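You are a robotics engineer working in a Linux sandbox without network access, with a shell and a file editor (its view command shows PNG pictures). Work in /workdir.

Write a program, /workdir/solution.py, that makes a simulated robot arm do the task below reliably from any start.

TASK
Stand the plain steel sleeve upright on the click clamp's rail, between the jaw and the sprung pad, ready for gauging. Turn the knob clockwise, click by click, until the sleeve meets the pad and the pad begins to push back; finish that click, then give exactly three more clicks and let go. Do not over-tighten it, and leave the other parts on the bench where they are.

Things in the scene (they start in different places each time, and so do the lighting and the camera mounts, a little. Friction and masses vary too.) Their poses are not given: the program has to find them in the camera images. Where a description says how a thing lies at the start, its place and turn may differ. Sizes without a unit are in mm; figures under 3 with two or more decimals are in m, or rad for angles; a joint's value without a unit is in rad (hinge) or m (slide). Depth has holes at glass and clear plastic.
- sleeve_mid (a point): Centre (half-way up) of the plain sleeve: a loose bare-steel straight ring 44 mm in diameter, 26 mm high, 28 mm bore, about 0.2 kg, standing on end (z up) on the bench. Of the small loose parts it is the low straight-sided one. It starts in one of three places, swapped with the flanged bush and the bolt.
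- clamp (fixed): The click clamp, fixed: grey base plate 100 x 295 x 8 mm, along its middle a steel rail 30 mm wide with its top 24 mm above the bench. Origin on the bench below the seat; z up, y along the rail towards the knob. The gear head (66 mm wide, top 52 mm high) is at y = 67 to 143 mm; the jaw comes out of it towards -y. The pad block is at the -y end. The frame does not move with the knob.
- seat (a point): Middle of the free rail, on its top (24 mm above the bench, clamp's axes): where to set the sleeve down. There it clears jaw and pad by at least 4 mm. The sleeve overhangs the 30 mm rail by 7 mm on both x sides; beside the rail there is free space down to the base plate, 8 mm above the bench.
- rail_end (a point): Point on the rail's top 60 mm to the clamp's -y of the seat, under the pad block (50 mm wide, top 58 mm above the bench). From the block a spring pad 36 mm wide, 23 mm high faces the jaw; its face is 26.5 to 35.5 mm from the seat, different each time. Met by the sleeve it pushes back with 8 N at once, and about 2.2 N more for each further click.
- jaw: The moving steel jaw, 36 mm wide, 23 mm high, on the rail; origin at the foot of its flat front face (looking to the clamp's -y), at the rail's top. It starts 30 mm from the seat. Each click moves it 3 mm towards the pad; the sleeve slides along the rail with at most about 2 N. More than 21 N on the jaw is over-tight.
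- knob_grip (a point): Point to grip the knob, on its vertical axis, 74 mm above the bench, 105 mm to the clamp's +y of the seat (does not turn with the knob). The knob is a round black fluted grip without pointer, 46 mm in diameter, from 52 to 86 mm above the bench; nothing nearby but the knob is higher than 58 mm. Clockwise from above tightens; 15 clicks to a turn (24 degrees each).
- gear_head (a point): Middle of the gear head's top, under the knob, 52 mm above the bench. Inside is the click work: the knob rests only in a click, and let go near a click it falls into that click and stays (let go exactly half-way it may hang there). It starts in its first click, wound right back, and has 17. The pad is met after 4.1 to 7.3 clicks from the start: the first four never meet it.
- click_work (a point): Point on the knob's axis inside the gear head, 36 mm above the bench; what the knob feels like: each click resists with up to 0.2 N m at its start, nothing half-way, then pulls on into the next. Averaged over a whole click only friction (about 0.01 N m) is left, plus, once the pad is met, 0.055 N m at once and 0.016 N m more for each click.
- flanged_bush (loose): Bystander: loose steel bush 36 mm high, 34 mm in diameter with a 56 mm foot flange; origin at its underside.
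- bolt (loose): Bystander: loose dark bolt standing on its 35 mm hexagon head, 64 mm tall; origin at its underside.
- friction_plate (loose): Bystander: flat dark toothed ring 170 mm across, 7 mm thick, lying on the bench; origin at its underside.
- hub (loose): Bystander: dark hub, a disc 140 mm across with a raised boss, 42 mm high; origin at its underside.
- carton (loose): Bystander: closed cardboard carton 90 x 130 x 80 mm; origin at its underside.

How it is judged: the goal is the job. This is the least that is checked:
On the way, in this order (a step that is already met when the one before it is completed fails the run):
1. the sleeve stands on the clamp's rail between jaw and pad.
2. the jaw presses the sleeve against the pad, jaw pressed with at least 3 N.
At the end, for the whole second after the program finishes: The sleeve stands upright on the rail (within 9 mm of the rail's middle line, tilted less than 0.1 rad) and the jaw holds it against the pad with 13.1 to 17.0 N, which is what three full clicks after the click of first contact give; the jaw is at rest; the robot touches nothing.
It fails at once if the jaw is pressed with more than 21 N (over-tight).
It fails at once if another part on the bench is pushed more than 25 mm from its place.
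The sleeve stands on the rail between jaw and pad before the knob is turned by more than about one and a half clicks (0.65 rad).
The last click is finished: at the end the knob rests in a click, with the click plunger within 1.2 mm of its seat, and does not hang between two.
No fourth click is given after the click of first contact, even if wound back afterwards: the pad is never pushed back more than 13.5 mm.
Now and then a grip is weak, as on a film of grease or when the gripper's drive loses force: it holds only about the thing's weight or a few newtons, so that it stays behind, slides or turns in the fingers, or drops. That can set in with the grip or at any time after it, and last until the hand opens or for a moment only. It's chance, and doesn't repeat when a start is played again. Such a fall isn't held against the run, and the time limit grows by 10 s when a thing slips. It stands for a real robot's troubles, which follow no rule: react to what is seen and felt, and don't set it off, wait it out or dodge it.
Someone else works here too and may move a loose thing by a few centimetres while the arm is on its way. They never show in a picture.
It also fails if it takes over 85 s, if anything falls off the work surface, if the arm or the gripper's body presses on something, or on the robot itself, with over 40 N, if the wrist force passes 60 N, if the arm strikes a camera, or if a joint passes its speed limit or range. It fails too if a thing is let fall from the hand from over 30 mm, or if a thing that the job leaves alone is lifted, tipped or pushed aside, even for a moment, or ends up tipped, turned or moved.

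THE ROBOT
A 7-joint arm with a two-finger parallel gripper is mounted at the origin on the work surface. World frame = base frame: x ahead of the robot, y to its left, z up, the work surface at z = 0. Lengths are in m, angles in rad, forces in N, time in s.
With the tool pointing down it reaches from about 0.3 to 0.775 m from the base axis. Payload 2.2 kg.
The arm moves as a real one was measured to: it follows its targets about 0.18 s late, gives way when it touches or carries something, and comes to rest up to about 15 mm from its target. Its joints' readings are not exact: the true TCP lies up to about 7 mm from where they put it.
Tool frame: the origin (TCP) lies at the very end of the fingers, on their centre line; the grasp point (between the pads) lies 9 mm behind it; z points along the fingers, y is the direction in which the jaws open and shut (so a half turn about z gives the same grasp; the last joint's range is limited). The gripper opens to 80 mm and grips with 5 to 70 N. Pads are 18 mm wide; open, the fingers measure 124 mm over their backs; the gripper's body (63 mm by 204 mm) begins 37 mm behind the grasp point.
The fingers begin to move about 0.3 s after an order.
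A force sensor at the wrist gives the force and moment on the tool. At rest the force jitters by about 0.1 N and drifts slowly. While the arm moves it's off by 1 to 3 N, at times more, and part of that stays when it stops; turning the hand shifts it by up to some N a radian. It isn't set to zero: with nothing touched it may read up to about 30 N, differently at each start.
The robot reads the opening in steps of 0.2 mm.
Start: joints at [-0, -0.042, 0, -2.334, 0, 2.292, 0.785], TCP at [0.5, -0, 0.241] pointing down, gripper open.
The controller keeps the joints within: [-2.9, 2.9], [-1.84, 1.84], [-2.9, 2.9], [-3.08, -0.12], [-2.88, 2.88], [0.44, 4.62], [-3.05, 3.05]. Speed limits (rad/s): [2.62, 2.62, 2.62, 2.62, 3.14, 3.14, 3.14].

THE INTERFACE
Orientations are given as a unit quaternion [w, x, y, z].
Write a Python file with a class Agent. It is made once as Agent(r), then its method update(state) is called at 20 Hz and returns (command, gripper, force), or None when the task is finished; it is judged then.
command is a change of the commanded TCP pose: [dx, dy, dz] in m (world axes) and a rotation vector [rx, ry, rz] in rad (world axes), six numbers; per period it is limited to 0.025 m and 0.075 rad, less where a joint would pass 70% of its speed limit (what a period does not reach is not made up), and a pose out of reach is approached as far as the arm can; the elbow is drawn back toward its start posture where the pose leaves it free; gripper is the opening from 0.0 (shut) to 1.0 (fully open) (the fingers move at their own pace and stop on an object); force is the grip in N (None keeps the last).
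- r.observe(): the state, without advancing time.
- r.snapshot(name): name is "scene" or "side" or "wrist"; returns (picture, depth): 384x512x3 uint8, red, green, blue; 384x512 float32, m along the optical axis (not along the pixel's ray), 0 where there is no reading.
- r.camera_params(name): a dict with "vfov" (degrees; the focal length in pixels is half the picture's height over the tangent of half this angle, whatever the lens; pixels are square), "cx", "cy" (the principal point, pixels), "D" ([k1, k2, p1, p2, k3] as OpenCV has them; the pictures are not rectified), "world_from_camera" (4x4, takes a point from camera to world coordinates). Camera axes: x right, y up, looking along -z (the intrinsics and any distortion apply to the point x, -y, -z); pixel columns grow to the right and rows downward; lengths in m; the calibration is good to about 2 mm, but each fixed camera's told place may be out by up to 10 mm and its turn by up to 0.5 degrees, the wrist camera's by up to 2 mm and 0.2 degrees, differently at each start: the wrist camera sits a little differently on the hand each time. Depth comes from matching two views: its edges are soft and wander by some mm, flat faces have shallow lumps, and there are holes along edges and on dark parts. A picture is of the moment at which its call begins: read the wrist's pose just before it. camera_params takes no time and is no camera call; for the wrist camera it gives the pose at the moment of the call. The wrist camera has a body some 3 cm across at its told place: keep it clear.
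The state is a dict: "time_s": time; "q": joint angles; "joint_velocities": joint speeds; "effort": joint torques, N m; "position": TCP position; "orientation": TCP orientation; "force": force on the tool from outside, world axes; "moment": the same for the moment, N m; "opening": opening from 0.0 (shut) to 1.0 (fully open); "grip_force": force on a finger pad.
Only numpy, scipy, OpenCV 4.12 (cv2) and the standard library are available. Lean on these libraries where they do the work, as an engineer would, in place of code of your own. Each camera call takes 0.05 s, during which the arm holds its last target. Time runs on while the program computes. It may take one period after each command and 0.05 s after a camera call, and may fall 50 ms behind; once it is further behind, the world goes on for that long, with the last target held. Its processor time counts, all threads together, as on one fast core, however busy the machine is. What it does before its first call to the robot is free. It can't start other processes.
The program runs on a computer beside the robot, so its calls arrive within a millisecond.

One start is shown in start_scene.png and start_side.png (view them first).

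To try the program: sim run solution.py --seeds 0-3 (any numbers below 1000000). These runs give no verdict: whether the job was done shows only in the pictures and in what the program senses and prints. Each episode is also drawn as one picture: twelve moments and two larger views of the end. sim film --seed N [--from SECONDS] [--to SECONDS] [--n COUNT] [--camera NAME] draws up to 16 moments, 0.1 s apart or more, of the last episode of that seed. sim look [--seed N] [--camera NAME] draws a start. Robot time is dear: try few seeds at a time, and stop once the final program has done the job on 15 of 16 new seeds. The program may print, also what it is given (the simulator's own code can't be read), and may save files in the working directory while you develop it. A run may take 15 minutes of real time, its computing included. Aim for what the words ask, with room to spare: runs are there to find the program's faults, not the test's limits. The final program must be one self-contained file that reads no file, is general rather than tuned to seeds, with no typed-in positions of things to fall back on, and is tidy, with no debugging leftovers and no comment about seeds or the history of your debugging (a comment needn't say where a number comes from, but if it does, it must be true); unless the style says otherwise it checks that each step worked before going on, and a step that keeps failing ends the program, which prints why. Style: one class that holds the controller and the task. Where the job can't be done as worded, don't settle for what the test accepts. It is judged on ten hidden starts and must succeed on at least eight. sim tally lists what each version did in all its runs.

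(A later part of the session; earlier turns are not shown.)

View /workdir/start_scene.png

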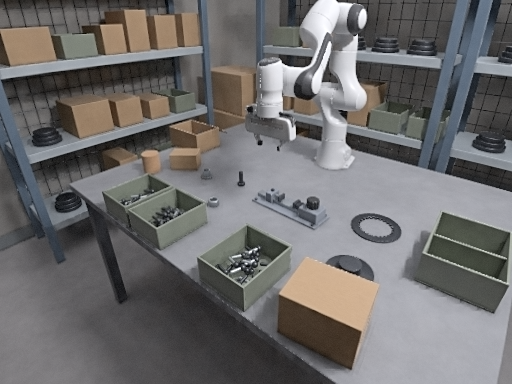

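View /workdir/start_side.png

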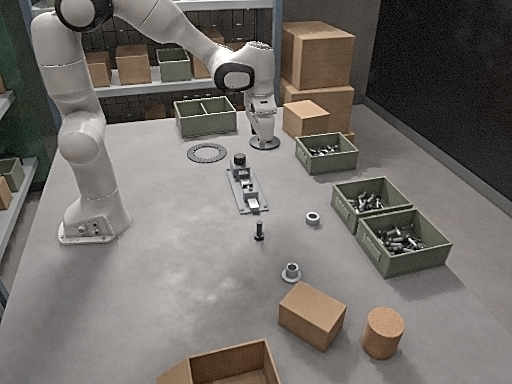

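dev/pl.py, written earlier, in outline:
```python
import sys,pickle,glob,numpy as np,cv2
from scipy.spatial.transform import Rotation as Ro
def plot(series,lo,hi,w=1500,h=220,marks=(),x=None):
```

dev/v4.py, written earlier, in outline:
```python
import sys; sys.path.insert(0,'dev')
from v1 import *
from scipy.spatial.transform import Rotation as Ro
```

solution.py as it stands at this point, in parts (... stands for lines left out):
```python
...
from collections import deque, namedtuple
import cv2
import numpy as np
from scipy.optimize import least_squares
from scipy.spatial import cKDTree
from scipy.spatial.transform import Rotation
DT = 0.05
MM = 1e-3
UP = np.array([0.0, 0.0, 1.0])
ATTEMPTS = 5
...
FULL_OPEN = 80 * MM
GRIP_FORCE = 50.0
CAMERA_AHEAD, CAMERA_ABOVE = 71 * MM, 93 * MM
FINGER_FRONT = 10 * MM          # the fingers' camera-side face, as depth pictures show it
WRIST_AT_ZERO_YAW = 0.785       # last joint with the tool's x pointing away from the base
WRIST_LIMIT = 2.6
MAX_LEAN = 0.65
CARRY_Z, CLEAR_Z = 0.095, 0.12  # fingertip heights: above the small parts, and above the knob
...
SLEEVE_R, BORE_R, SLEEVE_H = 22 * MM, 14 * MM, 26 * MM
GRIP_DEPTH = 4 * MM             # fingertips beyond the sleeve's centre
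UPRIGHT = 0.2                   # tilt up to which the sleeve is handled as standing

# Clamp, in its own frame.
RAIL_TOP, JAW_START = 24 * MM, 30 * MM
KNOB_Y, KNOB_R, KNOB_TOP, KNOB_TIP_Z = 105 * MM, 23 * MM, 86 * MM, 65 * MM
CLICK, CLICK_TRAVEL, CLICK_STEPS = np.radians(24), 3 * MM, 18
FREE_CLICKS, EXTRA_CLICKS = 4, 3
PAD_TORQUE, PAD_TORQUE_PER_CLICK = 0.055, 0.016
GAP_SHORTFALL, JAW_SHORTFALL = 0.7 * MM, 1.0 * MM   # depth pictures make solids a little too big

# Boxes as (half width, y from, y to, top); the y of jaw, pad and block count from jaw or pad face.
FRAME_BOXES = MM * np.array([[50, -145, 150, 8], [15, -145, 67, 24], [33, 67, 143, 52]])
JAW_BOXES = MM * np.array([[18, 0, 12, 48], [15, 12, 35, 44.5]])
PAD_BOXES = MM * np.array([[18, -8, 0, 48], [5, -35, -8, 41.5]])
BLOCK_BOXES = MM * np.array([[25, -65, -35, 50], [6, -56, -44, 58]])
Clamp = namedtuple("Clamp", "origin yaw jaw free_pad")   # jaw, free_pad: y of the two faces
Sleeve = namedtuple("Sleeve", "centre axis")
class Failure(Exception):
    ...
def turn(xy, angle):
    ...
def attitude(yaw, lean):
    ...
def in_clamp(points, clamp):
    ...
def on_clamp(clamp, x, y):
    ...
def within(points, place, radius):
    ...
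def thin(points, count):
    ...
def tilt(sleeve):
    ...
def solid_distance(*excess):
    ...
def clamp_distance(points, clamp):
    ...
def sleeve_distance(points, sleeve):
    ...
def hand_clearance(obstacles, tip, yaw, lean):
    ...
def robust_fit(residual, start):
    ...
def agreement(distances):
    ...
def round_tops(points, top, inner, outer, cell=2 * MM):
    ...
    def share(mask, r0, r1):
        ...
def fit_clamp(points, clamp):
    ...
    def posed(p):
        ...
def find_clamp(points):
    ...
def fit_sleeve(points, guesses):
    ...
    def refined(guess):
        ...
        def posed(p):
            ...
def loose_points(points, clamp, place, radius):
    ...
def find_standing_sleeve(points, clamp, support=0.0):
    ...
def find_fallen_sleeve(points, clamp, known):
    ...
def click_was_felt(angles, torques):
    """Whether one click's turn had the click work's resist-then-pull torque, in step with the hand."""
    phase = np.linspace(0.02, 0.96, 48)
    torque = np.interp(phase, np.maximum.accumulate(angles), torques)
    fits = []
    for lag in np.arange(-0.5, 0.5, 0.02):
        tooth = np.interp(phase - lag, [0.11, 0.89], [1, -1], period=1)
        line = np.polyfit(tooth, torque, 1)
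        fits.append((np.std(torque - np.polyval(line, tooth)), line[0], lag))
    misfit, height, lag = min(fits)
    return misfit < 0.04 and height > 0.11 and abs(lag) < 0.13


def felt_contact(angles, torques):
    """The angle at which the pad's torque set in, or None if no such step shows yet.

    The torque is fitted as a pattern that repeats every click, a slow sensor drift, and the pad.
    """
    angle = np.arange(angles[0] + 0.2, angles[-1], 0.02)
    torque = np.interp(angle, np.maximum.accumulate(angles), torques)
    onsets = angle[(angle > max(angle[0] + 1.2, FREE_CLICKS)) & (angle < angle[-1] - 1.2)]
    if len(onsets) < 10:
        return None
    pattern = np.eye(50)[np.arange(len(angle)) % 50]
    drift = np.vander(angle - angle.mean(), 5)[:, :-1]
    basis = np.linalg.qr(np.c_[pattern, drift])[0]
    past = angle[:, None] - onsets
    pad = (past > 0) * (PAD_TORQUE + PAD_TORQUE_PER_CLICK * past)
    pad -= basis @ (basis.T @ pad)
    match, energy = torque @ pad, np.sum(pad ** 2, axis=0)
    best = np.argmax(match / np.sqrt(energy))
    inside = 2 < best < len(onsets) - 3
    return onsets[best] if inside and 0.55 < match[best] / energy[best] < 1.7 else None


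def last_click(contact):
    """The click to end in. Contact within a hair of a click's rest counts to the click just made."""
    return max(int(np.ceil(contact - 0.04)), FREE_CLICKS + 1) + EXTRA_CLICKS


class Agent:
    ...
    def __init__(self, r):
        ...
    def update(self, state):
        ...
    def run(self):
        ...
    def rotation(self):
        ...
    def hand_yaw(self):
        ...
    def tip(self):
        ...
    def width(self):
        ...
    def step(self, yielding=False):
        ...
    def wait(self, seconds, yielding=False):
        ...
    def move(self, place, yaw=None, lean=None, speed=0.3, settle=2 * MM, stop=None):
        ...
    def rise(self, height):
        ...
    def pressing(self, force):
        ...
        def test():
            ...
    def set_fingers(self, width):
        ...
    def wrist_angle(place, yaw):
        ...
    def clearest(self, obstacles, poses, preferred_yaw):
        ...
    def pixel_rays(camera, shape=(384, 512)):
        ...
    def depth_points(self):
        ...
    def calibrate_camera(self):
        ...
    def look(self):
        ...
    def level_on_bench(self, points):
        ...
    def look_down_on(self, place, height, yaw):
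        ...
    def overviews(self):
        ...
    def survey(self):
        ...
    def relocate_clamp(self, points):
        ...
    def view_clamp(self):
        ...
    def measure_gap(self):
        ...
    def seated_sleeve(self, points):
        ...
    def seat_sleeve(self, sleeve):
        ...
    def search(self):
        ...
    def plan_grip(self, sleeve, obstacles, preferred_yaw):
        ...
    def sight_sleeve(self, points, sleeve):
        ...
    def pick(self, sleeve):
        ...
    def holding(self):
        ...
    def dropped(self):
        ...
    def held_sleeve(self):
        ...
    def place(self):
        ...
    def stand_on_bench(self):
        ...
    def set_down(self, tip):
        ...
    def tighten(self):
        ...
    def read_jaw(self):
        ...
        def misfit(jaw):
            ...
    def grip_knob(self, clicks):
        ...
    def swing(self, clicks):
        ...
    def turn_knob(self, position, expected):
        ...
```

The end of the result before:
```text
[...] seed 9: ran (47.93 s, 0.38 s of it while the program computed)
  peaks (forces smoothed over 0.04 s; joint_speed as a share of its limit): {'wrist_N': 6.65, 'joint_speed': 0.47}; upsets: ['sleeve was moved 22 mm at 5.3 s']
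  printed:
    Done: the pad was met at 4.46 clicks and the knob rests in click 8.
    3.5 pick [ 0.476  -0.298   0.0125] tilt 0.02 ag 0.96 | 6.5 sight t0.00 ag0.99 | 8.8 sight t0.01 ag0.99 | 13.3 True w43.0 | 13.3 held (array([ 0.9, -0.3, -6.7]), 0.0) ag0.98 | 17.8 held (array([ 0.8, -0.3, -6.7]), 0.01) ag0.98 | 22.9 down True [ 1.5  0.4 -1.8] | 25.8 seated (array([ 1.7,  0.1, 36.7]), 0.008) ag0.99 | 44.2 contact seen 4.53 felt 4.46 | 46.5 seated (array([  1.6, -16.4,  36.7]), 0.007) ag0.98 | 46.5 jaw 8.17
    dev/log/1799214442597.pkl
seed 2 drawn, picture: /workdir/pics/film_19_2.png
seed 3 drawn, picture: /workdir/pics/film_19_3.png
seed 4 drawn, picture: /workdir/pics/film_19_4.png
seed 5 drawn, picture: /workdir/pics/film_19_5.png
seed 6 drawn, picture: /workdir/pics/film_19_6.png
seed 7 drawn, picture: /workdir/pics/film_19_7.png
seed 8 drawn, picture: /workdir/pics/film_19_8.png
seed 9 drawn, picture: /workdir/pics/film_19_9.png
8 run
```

```bash
cd /workdir; cat > dev/pl3.py <<'E'
import sys; sys.path.insert(0,'dev'); sys.path.insert(0,'.')
from pl import *
from solution import *
out=[]
for f in sys.argv[1:]:
    sn,log,marks,g,yaw=load(f); t=g('time_s'); m=(t>=marks[1])&(t<marks[-1]); i1=np.argmax(t>=marks[1])
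    y0=log[i1][2]; a=(y0-yaw)/CLICK; a-=15*np.round(a[i1]/15)
    M=g('moment')[:,2]; M=M-M[i1-25:i1-15].mean(); F=g('force'); F=F-F[i1-25:i1-15].mean(0)
    x=np.arange(0,a[m].max(),.02); ser=[]
    for S in (M,g('effort')[:,6]):
        y=np.interp(x,np.maximum.accumulate(a[m]),S[m]); tr=np.polyfit([1.5,2.5,3.5],y[50:200].reshape(3,50).mean(1),1); y=y-np.polyval(tr,x); tm=y[50:200].reshape(3,50).mean(0); ser.append(y-np.resize(tm,len(y)))
        if S is M: tM=tm
    lag=min((np.std(tM-.2*np.interp(x[:50]-l,[.11,.89],[1,-1],period=1)),l) for l in np.arange(-.1,.1,.005))
    k=(x>3)&(x<8)
    print(f,'a0 %.3f'%a[i1],'lag',np.round(lag,3),'ends',a[np.searchsorted(t,marks[2:])].round(2),'Fmax',abs(F[m]).max(0),felt_contact(a[m],M[m]),felt_contact(a[m],g('effort')[m,6]))
    out.append(plot([ser[0][k],ser[1][k],np.resize(tM,len(x))[k]/5],-.05,.13,x=x[k],marks=np.arange(3,8,.5),h=190))
cv2.imwrite('dev/a.png',np.vstack(out))
E
python3 dev/pl3.py dev/log/{1799214401517,1799214401571,1799214400194,1799214410027,1799214432404,1799214434118,1799214434875,1799214442597}.pkl
```

View /workdir/dev/a.png

```text
dev/log/1799214401517.pkl a0 -0.002 lag [0.012 0.   ] ends [0.96 1.99 2.99 3.99 4.99 5.98 6.98 7.98] Fmax [3.001 2.23  3.641] 4.998257633497561 5.018257633497561
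dev/log/1799214401571.pkl a0 -0.003 lag [0.011 0.005] ends [0.96 1.99 2.99 3.99 4.99 5.98 6.98 7.98 8.98] Fmax [2.834 3.405 2.48 ] 5.896894617507804 5.916894617507803
dev/log/1799214400194.pkl a0 -0.003 lag [0.01 0.01] ends [0.96 1.99 2.99 3.99 4.99 5.99 6.98 7.98 8.98] Fmax [2.605 2.963 2.731] 6.016570499389763 6.0365704993897635
dev/log/1799214410027.pkl a0 -0.003 lag [0.011 0.005] ends [0.96 1.99 2.99 3.99 4.99 5.99 6.98 7.98 8.98] Fmax [2.542 3.332 3.453] 6.036659456355258 6.036659456355258
dev/log/1799214432404.pkl a0 0.006 lag [0.011 0.01 ] ends [0.96 1.99 2.99 3.99 4.99 5.98 6.98 7.98 8.98] Fmax [2.944 2.998 4.017] 5.346446170073354 5.346446170073354
dev/log/1799214434118.pkl a0 -0.003 lag [0.012 0.01 ] ends [0.96 1.99 2.99 3.99 4.98 5.99 6.98 7.98] Fmax [3.229 3.315 2.623] 4.597378249664976 4.597378249664976
dev/log/1799214434875.pkl a0 -0.003 lag [0.012 0.005] ends [0.96 1.99 2.99 3.99 4.99 5.99 6.98 7.98 8.98] Fmax [2.775 2.811 2.814] 6.036508177748159 6.016508177748158
dev/log/1799214442597.pkl a0 0.004 lag [0.011 0.005] ends [0.96 1.99 2.99 3.99 4.98 5.99 6.98 7.98] Fmax [3.158 2.745 3.085] 4.463588771701373 4.483588771701372
```

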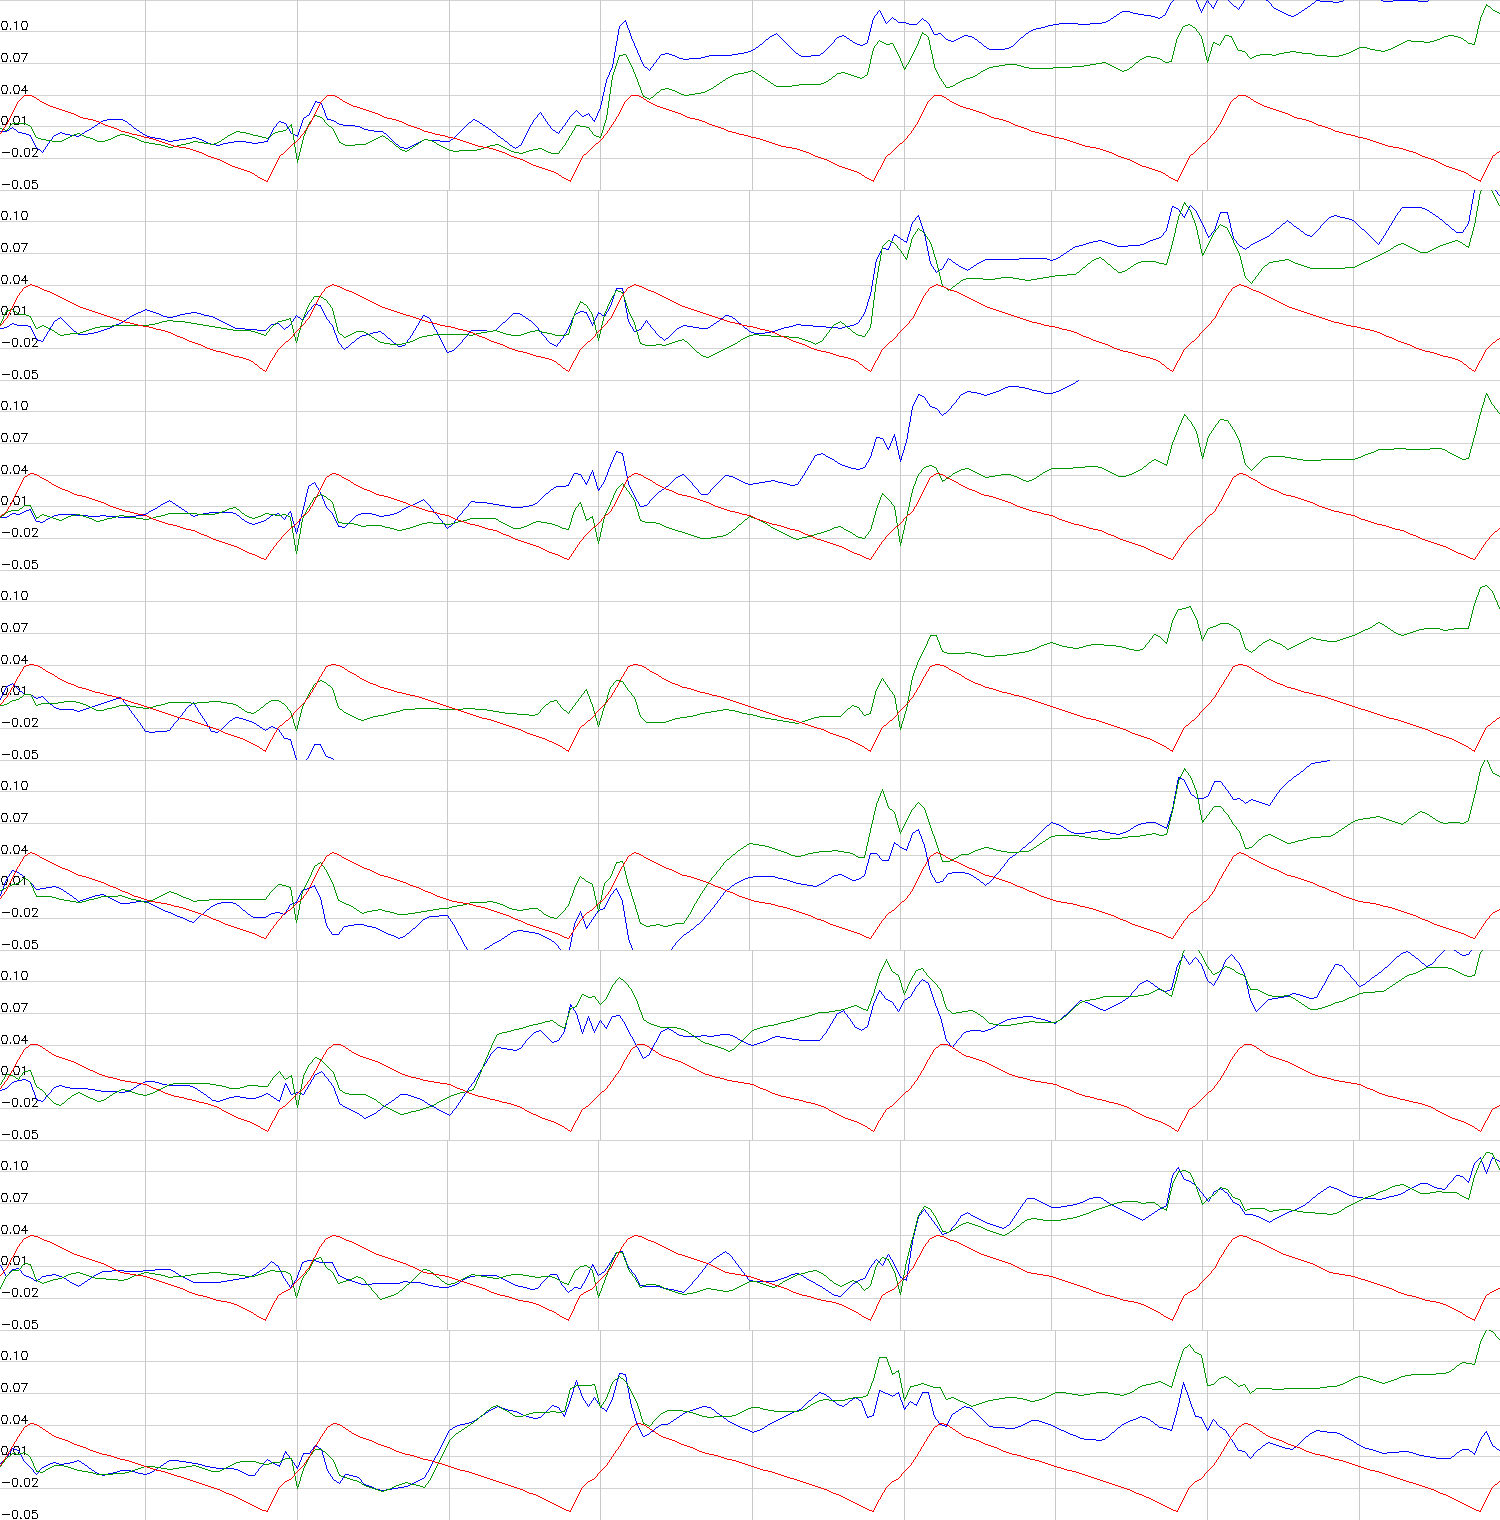

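```bash
cd /workdir; python3 - <<'E'
s=open('solution.py').read()
s=s.replace("""    The torque is fitted as a pattern that repeats every click, a slow sensor drift, and the pad.
""","""    The torque is fitted as a pattern that repeats every click, a slow sensor drift, a slow creep
    between hand and knob (which shows where the pattern is steep), and the pad.
""")
s=s.replace("""    basis = np.linalg.qr(np.c_[pattern, drift])[0]
""","""    creep = (np.abs(angle - np.round(angle)) < CLICK_PEAK)[:, None] * drift[:, -2:]
    basis = np.linalg.qr(np.c_[pattern, drift, creep])[0]
""")
s=s.replace("pad = (past > 0) *","pad = np.heaviside(past, 0.5) *")
s=s.replace("[0.11, 0.89], [1, -1]","[CLICK_PEAK, 1 - CLICK_PEAK], [1, -1]")
s=s.replace("FREE_CLICKS, EXTRA_CLICKS = 4, 3\n","CLICK_PEAK = 0.11               # how far into a click its resistance is greatest\nFREE_CLICKS, EXTRA_CLICKS = 4, 3\n")
s=s.replace('''    """The click to end in. Contact within a hair of a click's rest counts to the click just made."""
    return max(int(np.ceil(contact - 0.04))''','''    """The click to end in. Contact right at a click's rest counts to the click just made."""
    return max(int(np.ceil(contact - 0.015))''')
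s=s.replace("GAP_SHORTFALL, JAW_SHORTFALL = 0.7 * MM, 1.0 * MM","GAP_SHORTFALL, JAW_SHORTFALL = 0.6 * MM, 1.4 * MM")
open('solution.py','w').write(s)
E
L=$(ls dev/log/{1799214401517,1799214401571,1799214400194,1799214410027,1799214432404,1799214434118,1799214434875,1799214442597}.pkl); python3 dev/pl3.py $L | awk '{print $(NF-1),$NF}'
cat > dev/pl4.py <<'E'
import sys; sys.path.insert(0,'dev')
from pl import *
out=[]
for f in sys.argv[1:]:
    sn,log,marks,g,yaw=load(f); t=g('time_s'); w=g('opening')*80; P=g('position'); F=g('force')
    i=np.where((w[1:]>45)&(w[:-1]<=45)&(w[:-1]>40)&(P[1:,2]<.05)&(P[1:,2]>.025))[0][0]; s=slice(i-80,i+25); G=np.array([l[1] for l in log])
    out.append(plot([(P[s,2]-P[i,2])*1000,(P-G)[s,0]*1000,F[s,2]-F[i-70,2],(P-G)[s,1]*1000],-6,12,x=t[s],marks=[t[i]],h=170,w=750))
cv2.imwrite('dev/a.png',np.hstack([np.vstack(out[:4]),np.vstack(out[4:])]))
E
python3 dev/pl4.py $L
```

View /workdir/dev/a.png

```text
6.0365704993897635 6.056570499389763
5.018257633497561 5.018257633497561
5.916894617507803 5.916894617507803
6.036659456355258 6.036659456355258
5.346446170073354 5.366446170073354
4.597378249664976 4.617378249664976
6.036508177748159 6.036508177748159
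4.463588771701373 4.503588771701373
```

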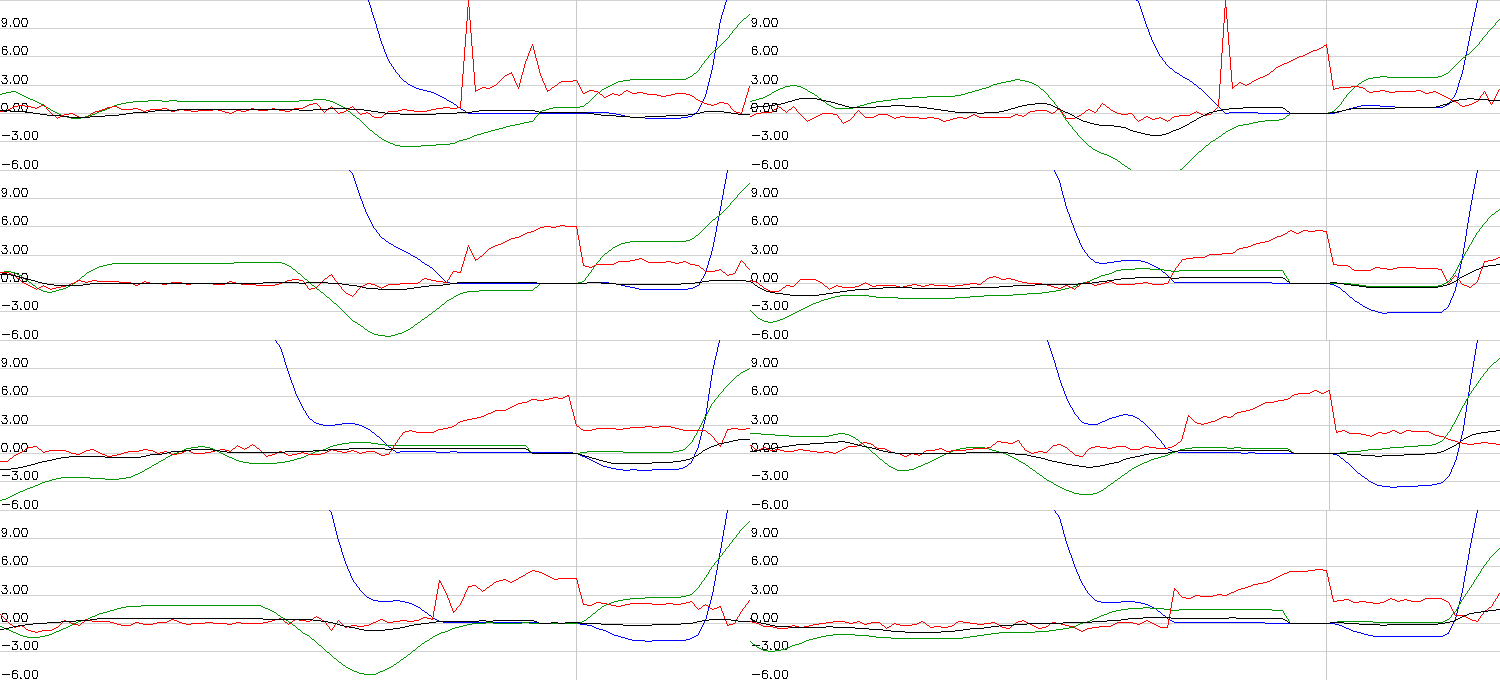

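```bash
cd /workdir; sed -i 's/contact - 0.015/contact - 0.025/' solution.py; cat > dev/h_drop.py <<'E'
_B=Agent
class Agent(_B):
    def update(s,st):
        o=super().update(st)
        if not hasattr(s,'d'): s.d=[.13,.10,.075,.05,.03][int(abs(st['force'][0])*1000)%5]; s.t0=None
        if o and s.t0 is None and s.clamp and s.holding() and s.opening==0 and s.tip()[2]>.08 and np.linalg.norm(s.tip()[:2]-s.clamp.origin)<s.d+.03:
            s.t0=st['time_s']; s.say('INJECT',s.d)
        if o and s.t0 and st['time_s']<s.t0+.25: o=(o[0],.6,o[2])
        return o
E
cat > dev/h_knob.py <<'E'
_B=Agent
class Agent(_B):
    def update(s,st):
        o=super().update(st)
        if not hasattr(s,'d'): g=np.random.default_rng(int(abs(st['force'][0])*1e5)); s.d=g.uniform(0,9); s.len=g.choice([.3,.5,3]); s.t0=None
        if o and s.t0 is None and len(s.marks)>1 and st['time_s']>s.marks[1]+s.d: s.t0=st['time_s']; s.say('INJECT %.2f'%(s.d/1.2),s.len)
        if o and s.t0 and st['time_s']<s.t0+s.len and o[1]==0: o=(o[0],.56,o[2])
        return o
E
cat solution.py dev/tail.py dev/h_drop.py > dev/t1.py; cat solution.py dev/tail.py dev/h_knob.py > dev/t2.py; sim run dev/t1.py --seeds 10-14;  sim run dev/t2.py --seeds 15-18
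```

```text
seed 10: ran (59.15 s, 0.65 s of it while the program computed)
  peaks (forces smoothed over 0.04 s; joint_speed as a share of its limit): {'wrist_N': 6.6, 'joint_speed': 0.57}
  printed:
    Done: the pad was met at 6.82 clicks and the knob rests in click 10.
    3.0 pick [ 0.5243 -0.1286  0.0124] tilt 0.02 ag 0.96 | 5.6 sight t0.00 ag0.99 | 7.5 sight t0.01 ag0.98 | 11.2 True w42.9 | 11.2 held (array([ 1.1,  0.1, -3.1]), -0.0) ag0.98 | 12.1 INJECT 0.1 | 14.5 pick [0.5171 0.1586 0.0127] tilt 0.00 ag 0.98 | 16.8 sight t0.01 ag1.00 | 19.0 sight t0.01 ag0.98 | 23.6 True w43.0 | 23.6 held (array([ 2. ,  0.1, -4. ]), 0.0) ag0.98 | 26.1 held (array([ 1.8, -0. , -4. ]), 0.0) ag0.99 | 30.0 down True [2.  0.3 0.6] | 32.9 seated (array([-0.1, -2.7, 36.6]), 0.003) ag0.98 | 54.9 contact seen 6.79 felt 6.82 | 57.7 seated (array([ -0.3, -22.8,  36.8]), 0.012) ag0.99 | 57.7 jaw 10.20
    dev/log/1799214582714.pkl
seed 11: stopped at 85.00 s: out of time (85.0 s, 0.56 s of it while the program computed)
  peaks (forces smoothed over 0.04 s; joint_speed as a share of its limit): {'wrist_N': 5.24, 'joint_speed': 0.48}
  printed:
    3.4 pick [ 0.4079 -0.4057  0.013 ] tilt 0.02 ag 0.95 | 7.2 sight t0.01 ag0.99 | 9.1 sight t0.01 ag0.99 | 13.7 True w43.0 | 13.7 held (array([ 1.5, -0.3, -4.8]), 0.01) ag0.97 | 16.6 INJECT 0.075 | 21.4 seated None ag0.91 | 21.4 pick [0.5082 0.1568 0.0459] tilt 1.56 ag 0.91 | 21.4 CLEAR 9.4 dyaw -0.03 | 23.6 sight t1.56 ag0.93 | 23.6 CLEAR 6.3 dyaw 0.02 | 25.5 sight t1.57 ag0.94 | 25.5 CLEAR 6.9 dyaw -0.01 | 29.9 True w43.0 | 29.9 held (array([ 1.1, -0.2, -4.3]), 0.92) ag0.99 | 30.3 held (array([ 1. , -0.2, -4.4]), 0.94) ag0.99 | 39.2 down True [ 1.  -3.6 -2.4] | 42.1 pick [ 0.4058 -0.399   0.0131] tilt 0.00 ag 1.00 | 43.0 sight t0.00 ag0.98 | 45.2 sight t0.01 ag0.99 | 46.1 sight t0.00 ag0.99 | 50.7 True w43.0 | 50.7 held (array([ 1.5, -0.1, -5.6]), 0.0) ag0.98 | 55.8 held (array([ 1.4, -0.2, -5.6]), 0.0) ag0.96 | 60.7 down True [ 1.   0.2 -1.4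] | 63.6 seated (array([ 1.3,  1.1, 37.1]), 0.004) ag0.99 | 82.2 contact seen 4.37 felt 4.42
    dev/log/1799214602671.pkl
seed 12: ran (57.9 s, 0.9 s of it while the program computed)
  peaks (forces smoothed over 0.04 s; joint_speed as a share of its limit): {'wrist_N': 6.64, 'joint_speed': 0.49}
  printed:
    The knob slipped in click 7.
    Done: the pad was met at 6.53 clicks and the knob rests in click 10.
    3.9 pick [ 0.4863 -0.2191  0.0125] tilt 0.02 ag 0.97 | 6.9 sight t0.00 ag0.99 | 9.0 sight t0.00 ag0.98 | 13.3 True w42.9 | 13.3 held (array([ 1.1, -0.3, -4.7]), 0.01) ag0.97 | 15.4 INJECT 0.03 | 20.4 seated (array([-3.3, -1.5, 37. ]), 0.003) ag0.99 | 39.9 contact seen 6.53 felt 6.53 | 42.4 seated (array([ -2.6, -13.4,  37. ]), 0.002) ag0.99 | 42.4 jaw 6.87 | 53.6 contact seen 6.53 felt 6.53 | 56.4 seated (array([ -2.4, -23. ,  37.1]), 0.007) ag0.98 | 56.4 jaw 10.12
    dev/log/1799214581041.pkl
seed 13: ran (70.29 s, 1.24 s of it while the program computed)
  peaks (forces smoothed over 0.04 s; joint_speed as a share of its limit): {'wrist_N': 6.66, 'joint_speed': 0.48}; upsets: ['sleeve was moved 32 mm at 4.5 s']
  printed:
    Done: the pad was met at 4.40 clicks and the knob rests in click 8.
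    3.3 pick [ 0.6751 -0.1739  0.0128] tilt 0.01 ag 0.95 | 6.4 sight t0.00 ag1.00 | 8.5 sight t0.00 ag0.98 | 11.9 False w37.0 | 14.0 pick [ 0.6548 -0.2012  0.0127] tilt 0.01 ag 0.99 | 16.1 sight t0.00 ag0.99 | 18.0 sight t0.01 ag0.99 | 18.6 sight t0.00 ag0.99 | 22.8 True w43.0 | 22.8 held (array([ 0.1, -0.1, -5.3]), 0.01) ag0.98 | 24.4 INJECT 0.1 | 29.4 pick [0.6174 0.1309 0.0604] tilt 0.00 ag 0.96 | 31.5 sight t0.00 ag0.94 | 33.6 sight t0.00 ag0.93 | 37.0 True w43.0 | 37.0 held (array([ 0.9, -0.3, -2.7]), 0.01) ag0.99 | 39.0 held (array([ 0.9, -0.3, -2.6]), 0.0) ag0.97 | 44.3 down True [ 2.8  0.7 -3.4] | 47.1 seated (array([ 0.2,  0.5, 36.7]), 0.006) ag0.99 | 66.0 contact seen 4.43 felt 4.40 | 68.8 seated (array([ -0.1, -16.6,  36.8]), 0.001) ag0.98 | 68.8 jaw 8.03
    dev/log/1799214594163.pkl
seed 14: ran (42.33 s, 0.92 s of it while the program computed)
  peaks (forces smoothed over 0.04 s; joint_speed as a share of its limit): {'wrist_N': 6.77, 'joint_speed': 0.49}
  printed:
    Done: the pad was met at 5.58 clicks and the knob rests in click 9.
    2.9 pick [ 0.5223 -0.1528  0.0128] tilt 0.01 ag 0.97 | 5.2 sight t0.00 ag0.99 | 7.0 sight t0.01 ag0.99 | 10.7 True w42.9 | 10.7 held (array([ 1.2, -0.3, -3.2]), 0.0) ag0.98 | 11.7 INJECT 0.03 | 18.9 seated (array([ 2.4, -3.6, 36.9]), 0.004) ag0.99 | 38.5 contact seen 5.69 felt 5.58 | 40.8 seated (array([  2.3, -19.6,  37.1]), 0.006) ag0.97 | 40.8 jaw 9.12
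    dev/log/1799214607053.pkl
seed 10 drawn, picture: /workdir/pics/film_24_10.png
seed 11 drawn, picture: /workdir/pics/film_24_11.png
seed 12 drawn, picture: /workdir/pics/film_24_12.png
seed 13 drawn, picture: /workdir/pics/film_24_13.png
seed 14 drawn, picture: /workdir/pics/film_24_14.png
5 run
seed 15: ran (64.28 s, 0.68 s of it while the program computed)
  peaks (forces smoothed over 0.04 s; joint_speed as a share of its limit): {'wrist_N': 6.51, 'joint_speed': 0.55}
  printed:
    The knob slipped in click 4.
    Done: the pad was met at 6.79 clicks and the knob rests in click 10.
    3.8 pick [ 0.4371 -0.2155  0.0128] tilt 0.03 ag 0.97 | 6.4 sight t0.00 ag0.99 | 8.5 sight t0.00 ag0.99 | 13.1 True w42.9 | 13.1 held (array([ 0.8, -0.1, -4.3]), 0.0) ag0.98 | 16.8 held (array([ 0.7, -0.1, -4.4]), -0.0) ag0.98 | 20.7 down True [ 2.   0.3 -1.9] | 23.5 seated (array([ 0.5, -2.9, 36.8]), 0.005) ag0.99 | 36.0 INJECT 2.74 3.0 | 39.7 contact seen 6.82 felt 6.82 | 43.1 seated (array([ 0.4, -2.8, 36.9]), 0.004) ag0.98 | 43.1 jaw 2.87 | 60.0 contact seen 6.82 felt 6.79 | 62.8 seated (array([  0.6, -22.5,  37. ]), 0.005) ag0.99 | 62.8 jaw 10.03
    dev/log/1799214655498.pkl
seed 16: ran (60.99 s, 0.59 s of it while the program computed)
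  peaks (forces smoothed over 0.04 s; joint_speed as a share of its limit): {'wrist_N': 8.39, 'joint_speed': 0.55}; upsets: ['sleeve was moved 20 mm at 4.9 s']
  printed:
    The knob slipped in click 8.
    Done: the pad was met at 7.15 clicks and the knob rests in click 11.
    3.9 pick [ 0.5393 -0.1713  0.0124] tilt 0.02 ag 0.96 | 6.4 sight t0.00 ag0.99 | 8.4 sight t0.01 ag0.99 | 12.2 True w42.9 | 12.2 held (array([ 1.8, -0.3, -2.7]), 0.0) ag0.98 | 14.9 held (array([ 1.8, -0.2, -2.7]), 0.0) ag0.97 | 19.5 down True [ 1.   1.2 -1.9] | 22.3 seated (array([ 1.5, -3.5, 36.7]), 0.001) ag0.99 | 39.6 INJECT 7.18 3.0 | 42.8 contact seen 7.15 felt 7.15 | 45.2 seated (array([  1.2, -14.1,  36.7]), 0.008) ag0.99 | 45.2 jaw 7.03 | 57.4 contact seen 7.15 felt 7.15 | 59.5 seated (array([  1.3, -25.6,  36.7]), 0.003) ag0.98 | 59.5 jaw 11.12
    dev/log/1799214650183.pkl
seed 17: ran (60.72 s, 0.57 s of it while the program computed)
  peaks (forces smoothed over 0.04 s; joint_speed as a share of its limit): {'wrist_N': 7.91, 'joint_speed': 0.5}
  printed:
    The knob slipped in click 5.
    Done: the pad was met at 6.04 clicks and the knob rests in click 10.
    3.2 pick [ 0.51   -0.2931  0.0124] tilt 0.01 ag 0.97 | 6.3 sight t0.00 ag0.99 | 7.9 sight t0.01 ag0.99 | 12.2 True w42.9 | 12.2 held (array([ 0.8, -0.3, -4.6]), -0.0) ag0.97 | 16.3 held (array([ 0.7, -0.2, -4.5]), 0.0) ag0.98 | 20.4 down True [ 2.2  0.1 -1.5] | 23.2 seated (array([ 0.7, -2.1, 36.6]), 0.003) ag0.99 | 36.7 INJECT 4.19 3.0 | 39.9 contact seen 6.04 felt 6.04 | 42.1 seated (array([ 0.7, -5.8, 36.7]), 0.006) ag0.99 | 42.1 jaw 3.87 | 57.1 contact seen 6.04 felt 6.04 | 59.2 seated (array([  0.6, -22.6,  36.7]), 0.003) ag0.98 | 59.2 jaw 10.12
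    dev/log/1799214649833.pkl
seed 18: ran (62.69 s, 0.64 s of it while the program computed)
  peaks (forces smoothed over 0.04 s; joint_speed as a share of its limit): {'wrist_N': 7.41, 'joint_speed': 0.47}; upsets: ['sleeve was moved 35 mm at 5.2 s']
  printed:
    The knob slipped in click 6.
    Done: the pad was met at 5.37 clicks and the knob rests in click 9.
    3.3 pick [ 0.3314 -0.2974  0.0123] tilt 0.02 ag 0.97 | 6.6 sight t0.00 ag0.99 | 8.9 sight t0.00 ag0.98 | 13.5 True w42.9 | 13.5 held (array([ 1.5, -0.4, -4.3]), 0.0) ag0.97 | 17.9 held (array([ 1.5, -0.3, -4.2]), -0.0) ag0.98 | 22.8 down True [ 1.6  0.2 -2.5] | 25.6 seated (array([ 1.6, -0.7, 36.5]), 0.001) ag0.99 | 39.6 INJECT 4.77 0.5 | 43.3 contact seen 5.37 felt 5.37 | 46.1 seated (array([ 1.3, -9. , 36.5]), 0.009) ag0.99 | 46.1 jaw 4.95 | 58.1 contact seen 5.37 felt 5.37 | 61.2 seated (array([  1.3, -19.2,  36.5]), 0.003) ag0.99 | 61.2 jaw 8.95
    dev/log/1799214654562.pkl
seed 15 drawn, picture: /workdir/pics/film_28_15.png
seed 16 drawn, picture: /workdir/pics/film_28_16.png
seed 17 drawn, picture: /workdir/pics/film_28_17.png
seed 18 drawn, picture: /workdir/pics/film_28_18.png
4 run
```

```bash
cd /workdir; cat > dev/pl5.py <<'E'
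import sys; sys.path.insert(0,'dev'); sys.path.insert(0,'.')
from pl import *
from solution import *
def stats(angles,torques):
    phase = np.linspace(0.02, 0.96, 48); torque = np.interp(phase, np.maximum.accumulate(angles), torques); fits = []
    for lag in np.arange(-0.5, 0.5, 0.02):
        tooth = np.interp(phase - lag, [0.11, 0.89], [1, -1], period=1); line = np.polyfit(tooth, torque, 1)
        fits.append((np.std(torque - np.polyval(line, tooth)), line[0], lag))
    return min(fits)
al=[]
for f in sorted(glob.glob('dev/log/*.pkl')):
    sn,log,marks,g,yaw=load(f); t=g('time_s'); M=g('moment')[:,2]
    for mk in marks[1:-1]:
        i=np.argmin(abs(t-mk)); a=(log[i][2]-yaw[i:i+24])/CLICK; a-=15*np.round(a[0]/15)
        if a[-1]>.8:
            s=stats(a,M[i:i+24]); al.append(s)
            if s[0]>.028 or s[1]<.14 or abs(s[2])>.07: print(f,round(mk,1),np.round(s,3))
print(np.percentile(al,[2,10,50,90,98],axis=0))
sn,log,marks,g,yaw=load('dev/log/1799214581041.pkl'); t=g('time_s'); m=(t>29)&(t<41)
o=[plot([g('moment')[m,2]-g('moment')[m,2][0],g('grip_force')[m]/200],-.3,.4,x=t[m],marks=marks)]
for f,t0 in(('1799214594163',9),('1799214410027',8)):
    sn,log,marks,g,yaw=load('dev/log/%s.pkl'%f); t=g('time_s'); m=(t>t0)&(t<t0+4)
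    o.append(plot([g('opening')[m]*80,g('grip_force')[m],g('position')[m,2]*1000],0,90,x=t[m]))
cv2.imwrite('dev/a.png',np.vstack(o))
E
python3 dev/pl5.py; sim film --seed 11 --from 16 --to 42 --n 16 --camera wrist
```

View /workdir/dev/a.png

```text
dev/log/1799214410027.pkl 38.6 [0.019 0.131 0.02 ]
dev/log/1799214442597.pkl 38.4 [0.023 0.129 0.   ]
dev/log/1799214581041.pkl 36.5 [0.027 0.1   0.   ]
dev/log/1799214581041.pkl 49.0 [0.017 0.131 0.08 ]
dev/log/1799214581041.pkl 50.2 [0.015 0.137 0.1  ]
dev/log/1799214581041.pkl 51.4 [0.017 0.146 0.08 ]
dev/log/1799214582714.pkl 41.8 [0.022 0.129 0.02 ]
dev/log/1799214594163.pkl 63.7 [0.021 0.122 0.   ]
dev/log/1799214607053.pkl 32.6 [0.021 0.139 0.   ]
dev/log/1799214649833.pkl 32.9 [0.017 0.133 0.02 ]
dev/log/1799214649833.pkl 34.1 [0.02  0.139 0.02 ]
dev/log/1799214649833.pkl 36.5 [ 0.036 -0.086  0.36 ]
dev/log/1799214650183.pkl 39.4 [0.046 0.136 0.   ]
dev/log/1799214654562.pkl 36.3 [0.019 0.139 0.   ]
dev/log/1799214654562.pkl 39.9 [0.034 0.102 0.44 ]
dev/log/1799214655498.pkl 36.3 [ 0.008 -0.011  0.34 ]
[[0.009 0.105 0.   ]
 [0.011 0.141 0.   ]
 [0.014 0.185 0.   ]
 [0.019 0.231 0.02 ]
 [0.026 0.253 0.097]]
picture: /workdir/pics/part_0_11.png
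```

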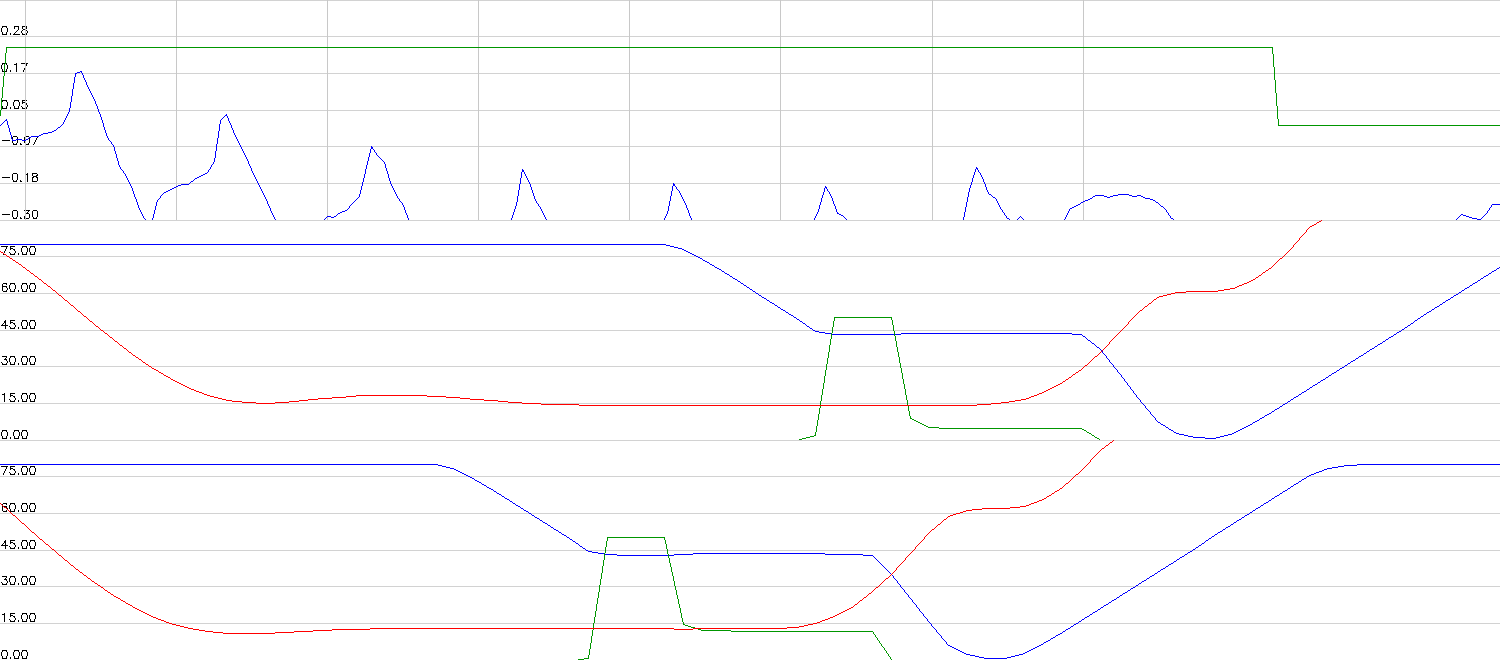

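```bash
cd /workdir; sed -e "s/M=g('moment')\[:,2\]/M=g('effort')[:,6]/; s/linspace(0.02/linspace(0.07/; s/a=(log/a=(log/; /^sn,log/,\$d" dev/pl5.py > dev/pl6.py; python3 dev/pl6.py; cat > dev/v7.py <<'E'
import sys; sys.path.insert(0,'dev'); sys.path.insert(0,'.')
from pl import *
from v4 import level
from solution import *
for f in sorted(glob.glob('dev/log/*.pkl')+glob.glob('dev/old/*.pkl')):
    sn,log,marks,cl,_=pickle.load(open(f,'rb'))
    o,y=(cl[0],cl[1]) if len(cl)==4 else (cl[:2],cl[2]); B=[]
    for im,de,p,st in sn:
        if st['position'][2]>.08 and abs(st['orientation'][0])+abs(st['orientation'][3])<.05:
            P=level(de,p,st); ok=de>0; h=cv2.dilate((ok&(P[...,2]>st['position'][2]-.012)&(np.linalg.norm(P[...,:2]-st['position'][:2],axis=-1)<.11)).astype(np.uint8),np.ones((21,21)))==0
            P=P[ok&h]; B.append(P[(P[:,0]>.72)&(P[:,2]>.065)&(P[:,1]>-.05)&(P[:,1]<.25)])
    B=np.vstack(B)
    print(o,round(y,2),len(B), len(B)>50 and (np.percentile(B[:,0],2).round(3),np.percentile(B[:,1],[1,99]),np.percentile(B[:,2],95).round(3),[round(1000*hand_clearance(thin(B,3000),np.r_[o,.033],y+np.pi/2+d,0)) for d in(-.5,-.25,0,.25,.5)]))
E
python3 dev/v7.py
```

View /workdir/pics/part_0_11.png

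```text
dev/log/1799214649833.pkl 36.5 [0.04  0.191 0.   ]
dev/log/1799214650183.pkl 39.4 [0.045 0.213 0.   ]
dev/log/1799214654562.pkl 39.9 [ 0.044 -0.107 -0.24 ]
dev/log/1799214655498.pkl 36.3 [0.012 0.086 0.02 ]
[[0.01  0.208 0.   ]
 [0.012 0.246 0.   ]
 [0.015 0.264 0.   ]
 [0.019 0.288 0.02 ]
 [0.027 0.296 0.02 ]]
[0.5236 0.0687] -0.27 0 False
[0.4908 0.0642] -0.27 0 False
[0.5731 0.1445] 0.07 0 False
[0.52   0.0618] -0.13 0 False
[0.4526 0.1517] -0.07 0 False
[0.5681 0.1964] -0.17 202 (np.float64(0.74), array([0.2296, 0.2497]), np.float64(0.074), [97, 84, 73, 74, 76])
[0.5354 0.1808] 0.22 0 False
[0.4878 0.1621] 0.21 0 False
[0.4491 0.185 ] -0.21 0 False
[0.5886 0.0926] -0.23 6611 (np.float64(0.734), array([0.1042, 0.2486]), np.float64(0.086), [65, 51, 39, 44, 42])
[0.6149 0.1681] -0.15 27918 (np.float64(0.737), array([0.1052, 0.2444]), np.float64(0.086), [22, 16, 17, 17, 16])
[0.5084 0.1743] -0.31 0 False
[0.6245 0.0119] 0.27 5477 (np.float64(0.737), array([0.1023, 0.2196]), np.float64(0.086), [66, 58, 41, 41, 42])
[0.4965 0.145 ] -0.08 0 False
[0.4532 0.1192] -0.09 0 False
[0.5914 0.1441] -0.28 4148 (np.float64(0.739), array([0.1174, 0.2311]), np.float64(0.086), [61, 46, 42, 46, 43])
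[0.4739 0.1351] -0.3 0 False
[0.5861 0.0171] -0.32 4557 (np.float64(0.738), array([0.1035, 0.1653]), np.float64(0.086), [81, 85, 98, 79, 69])
[0.6314 0.1201] 0.33 6613 (np.float64(0.737), array([0.1086, 0.214 ]), np.float64(0.086), [0, 3, -1, 2, 16])
[0.4867 0.065 ] -0.27 0 False
```

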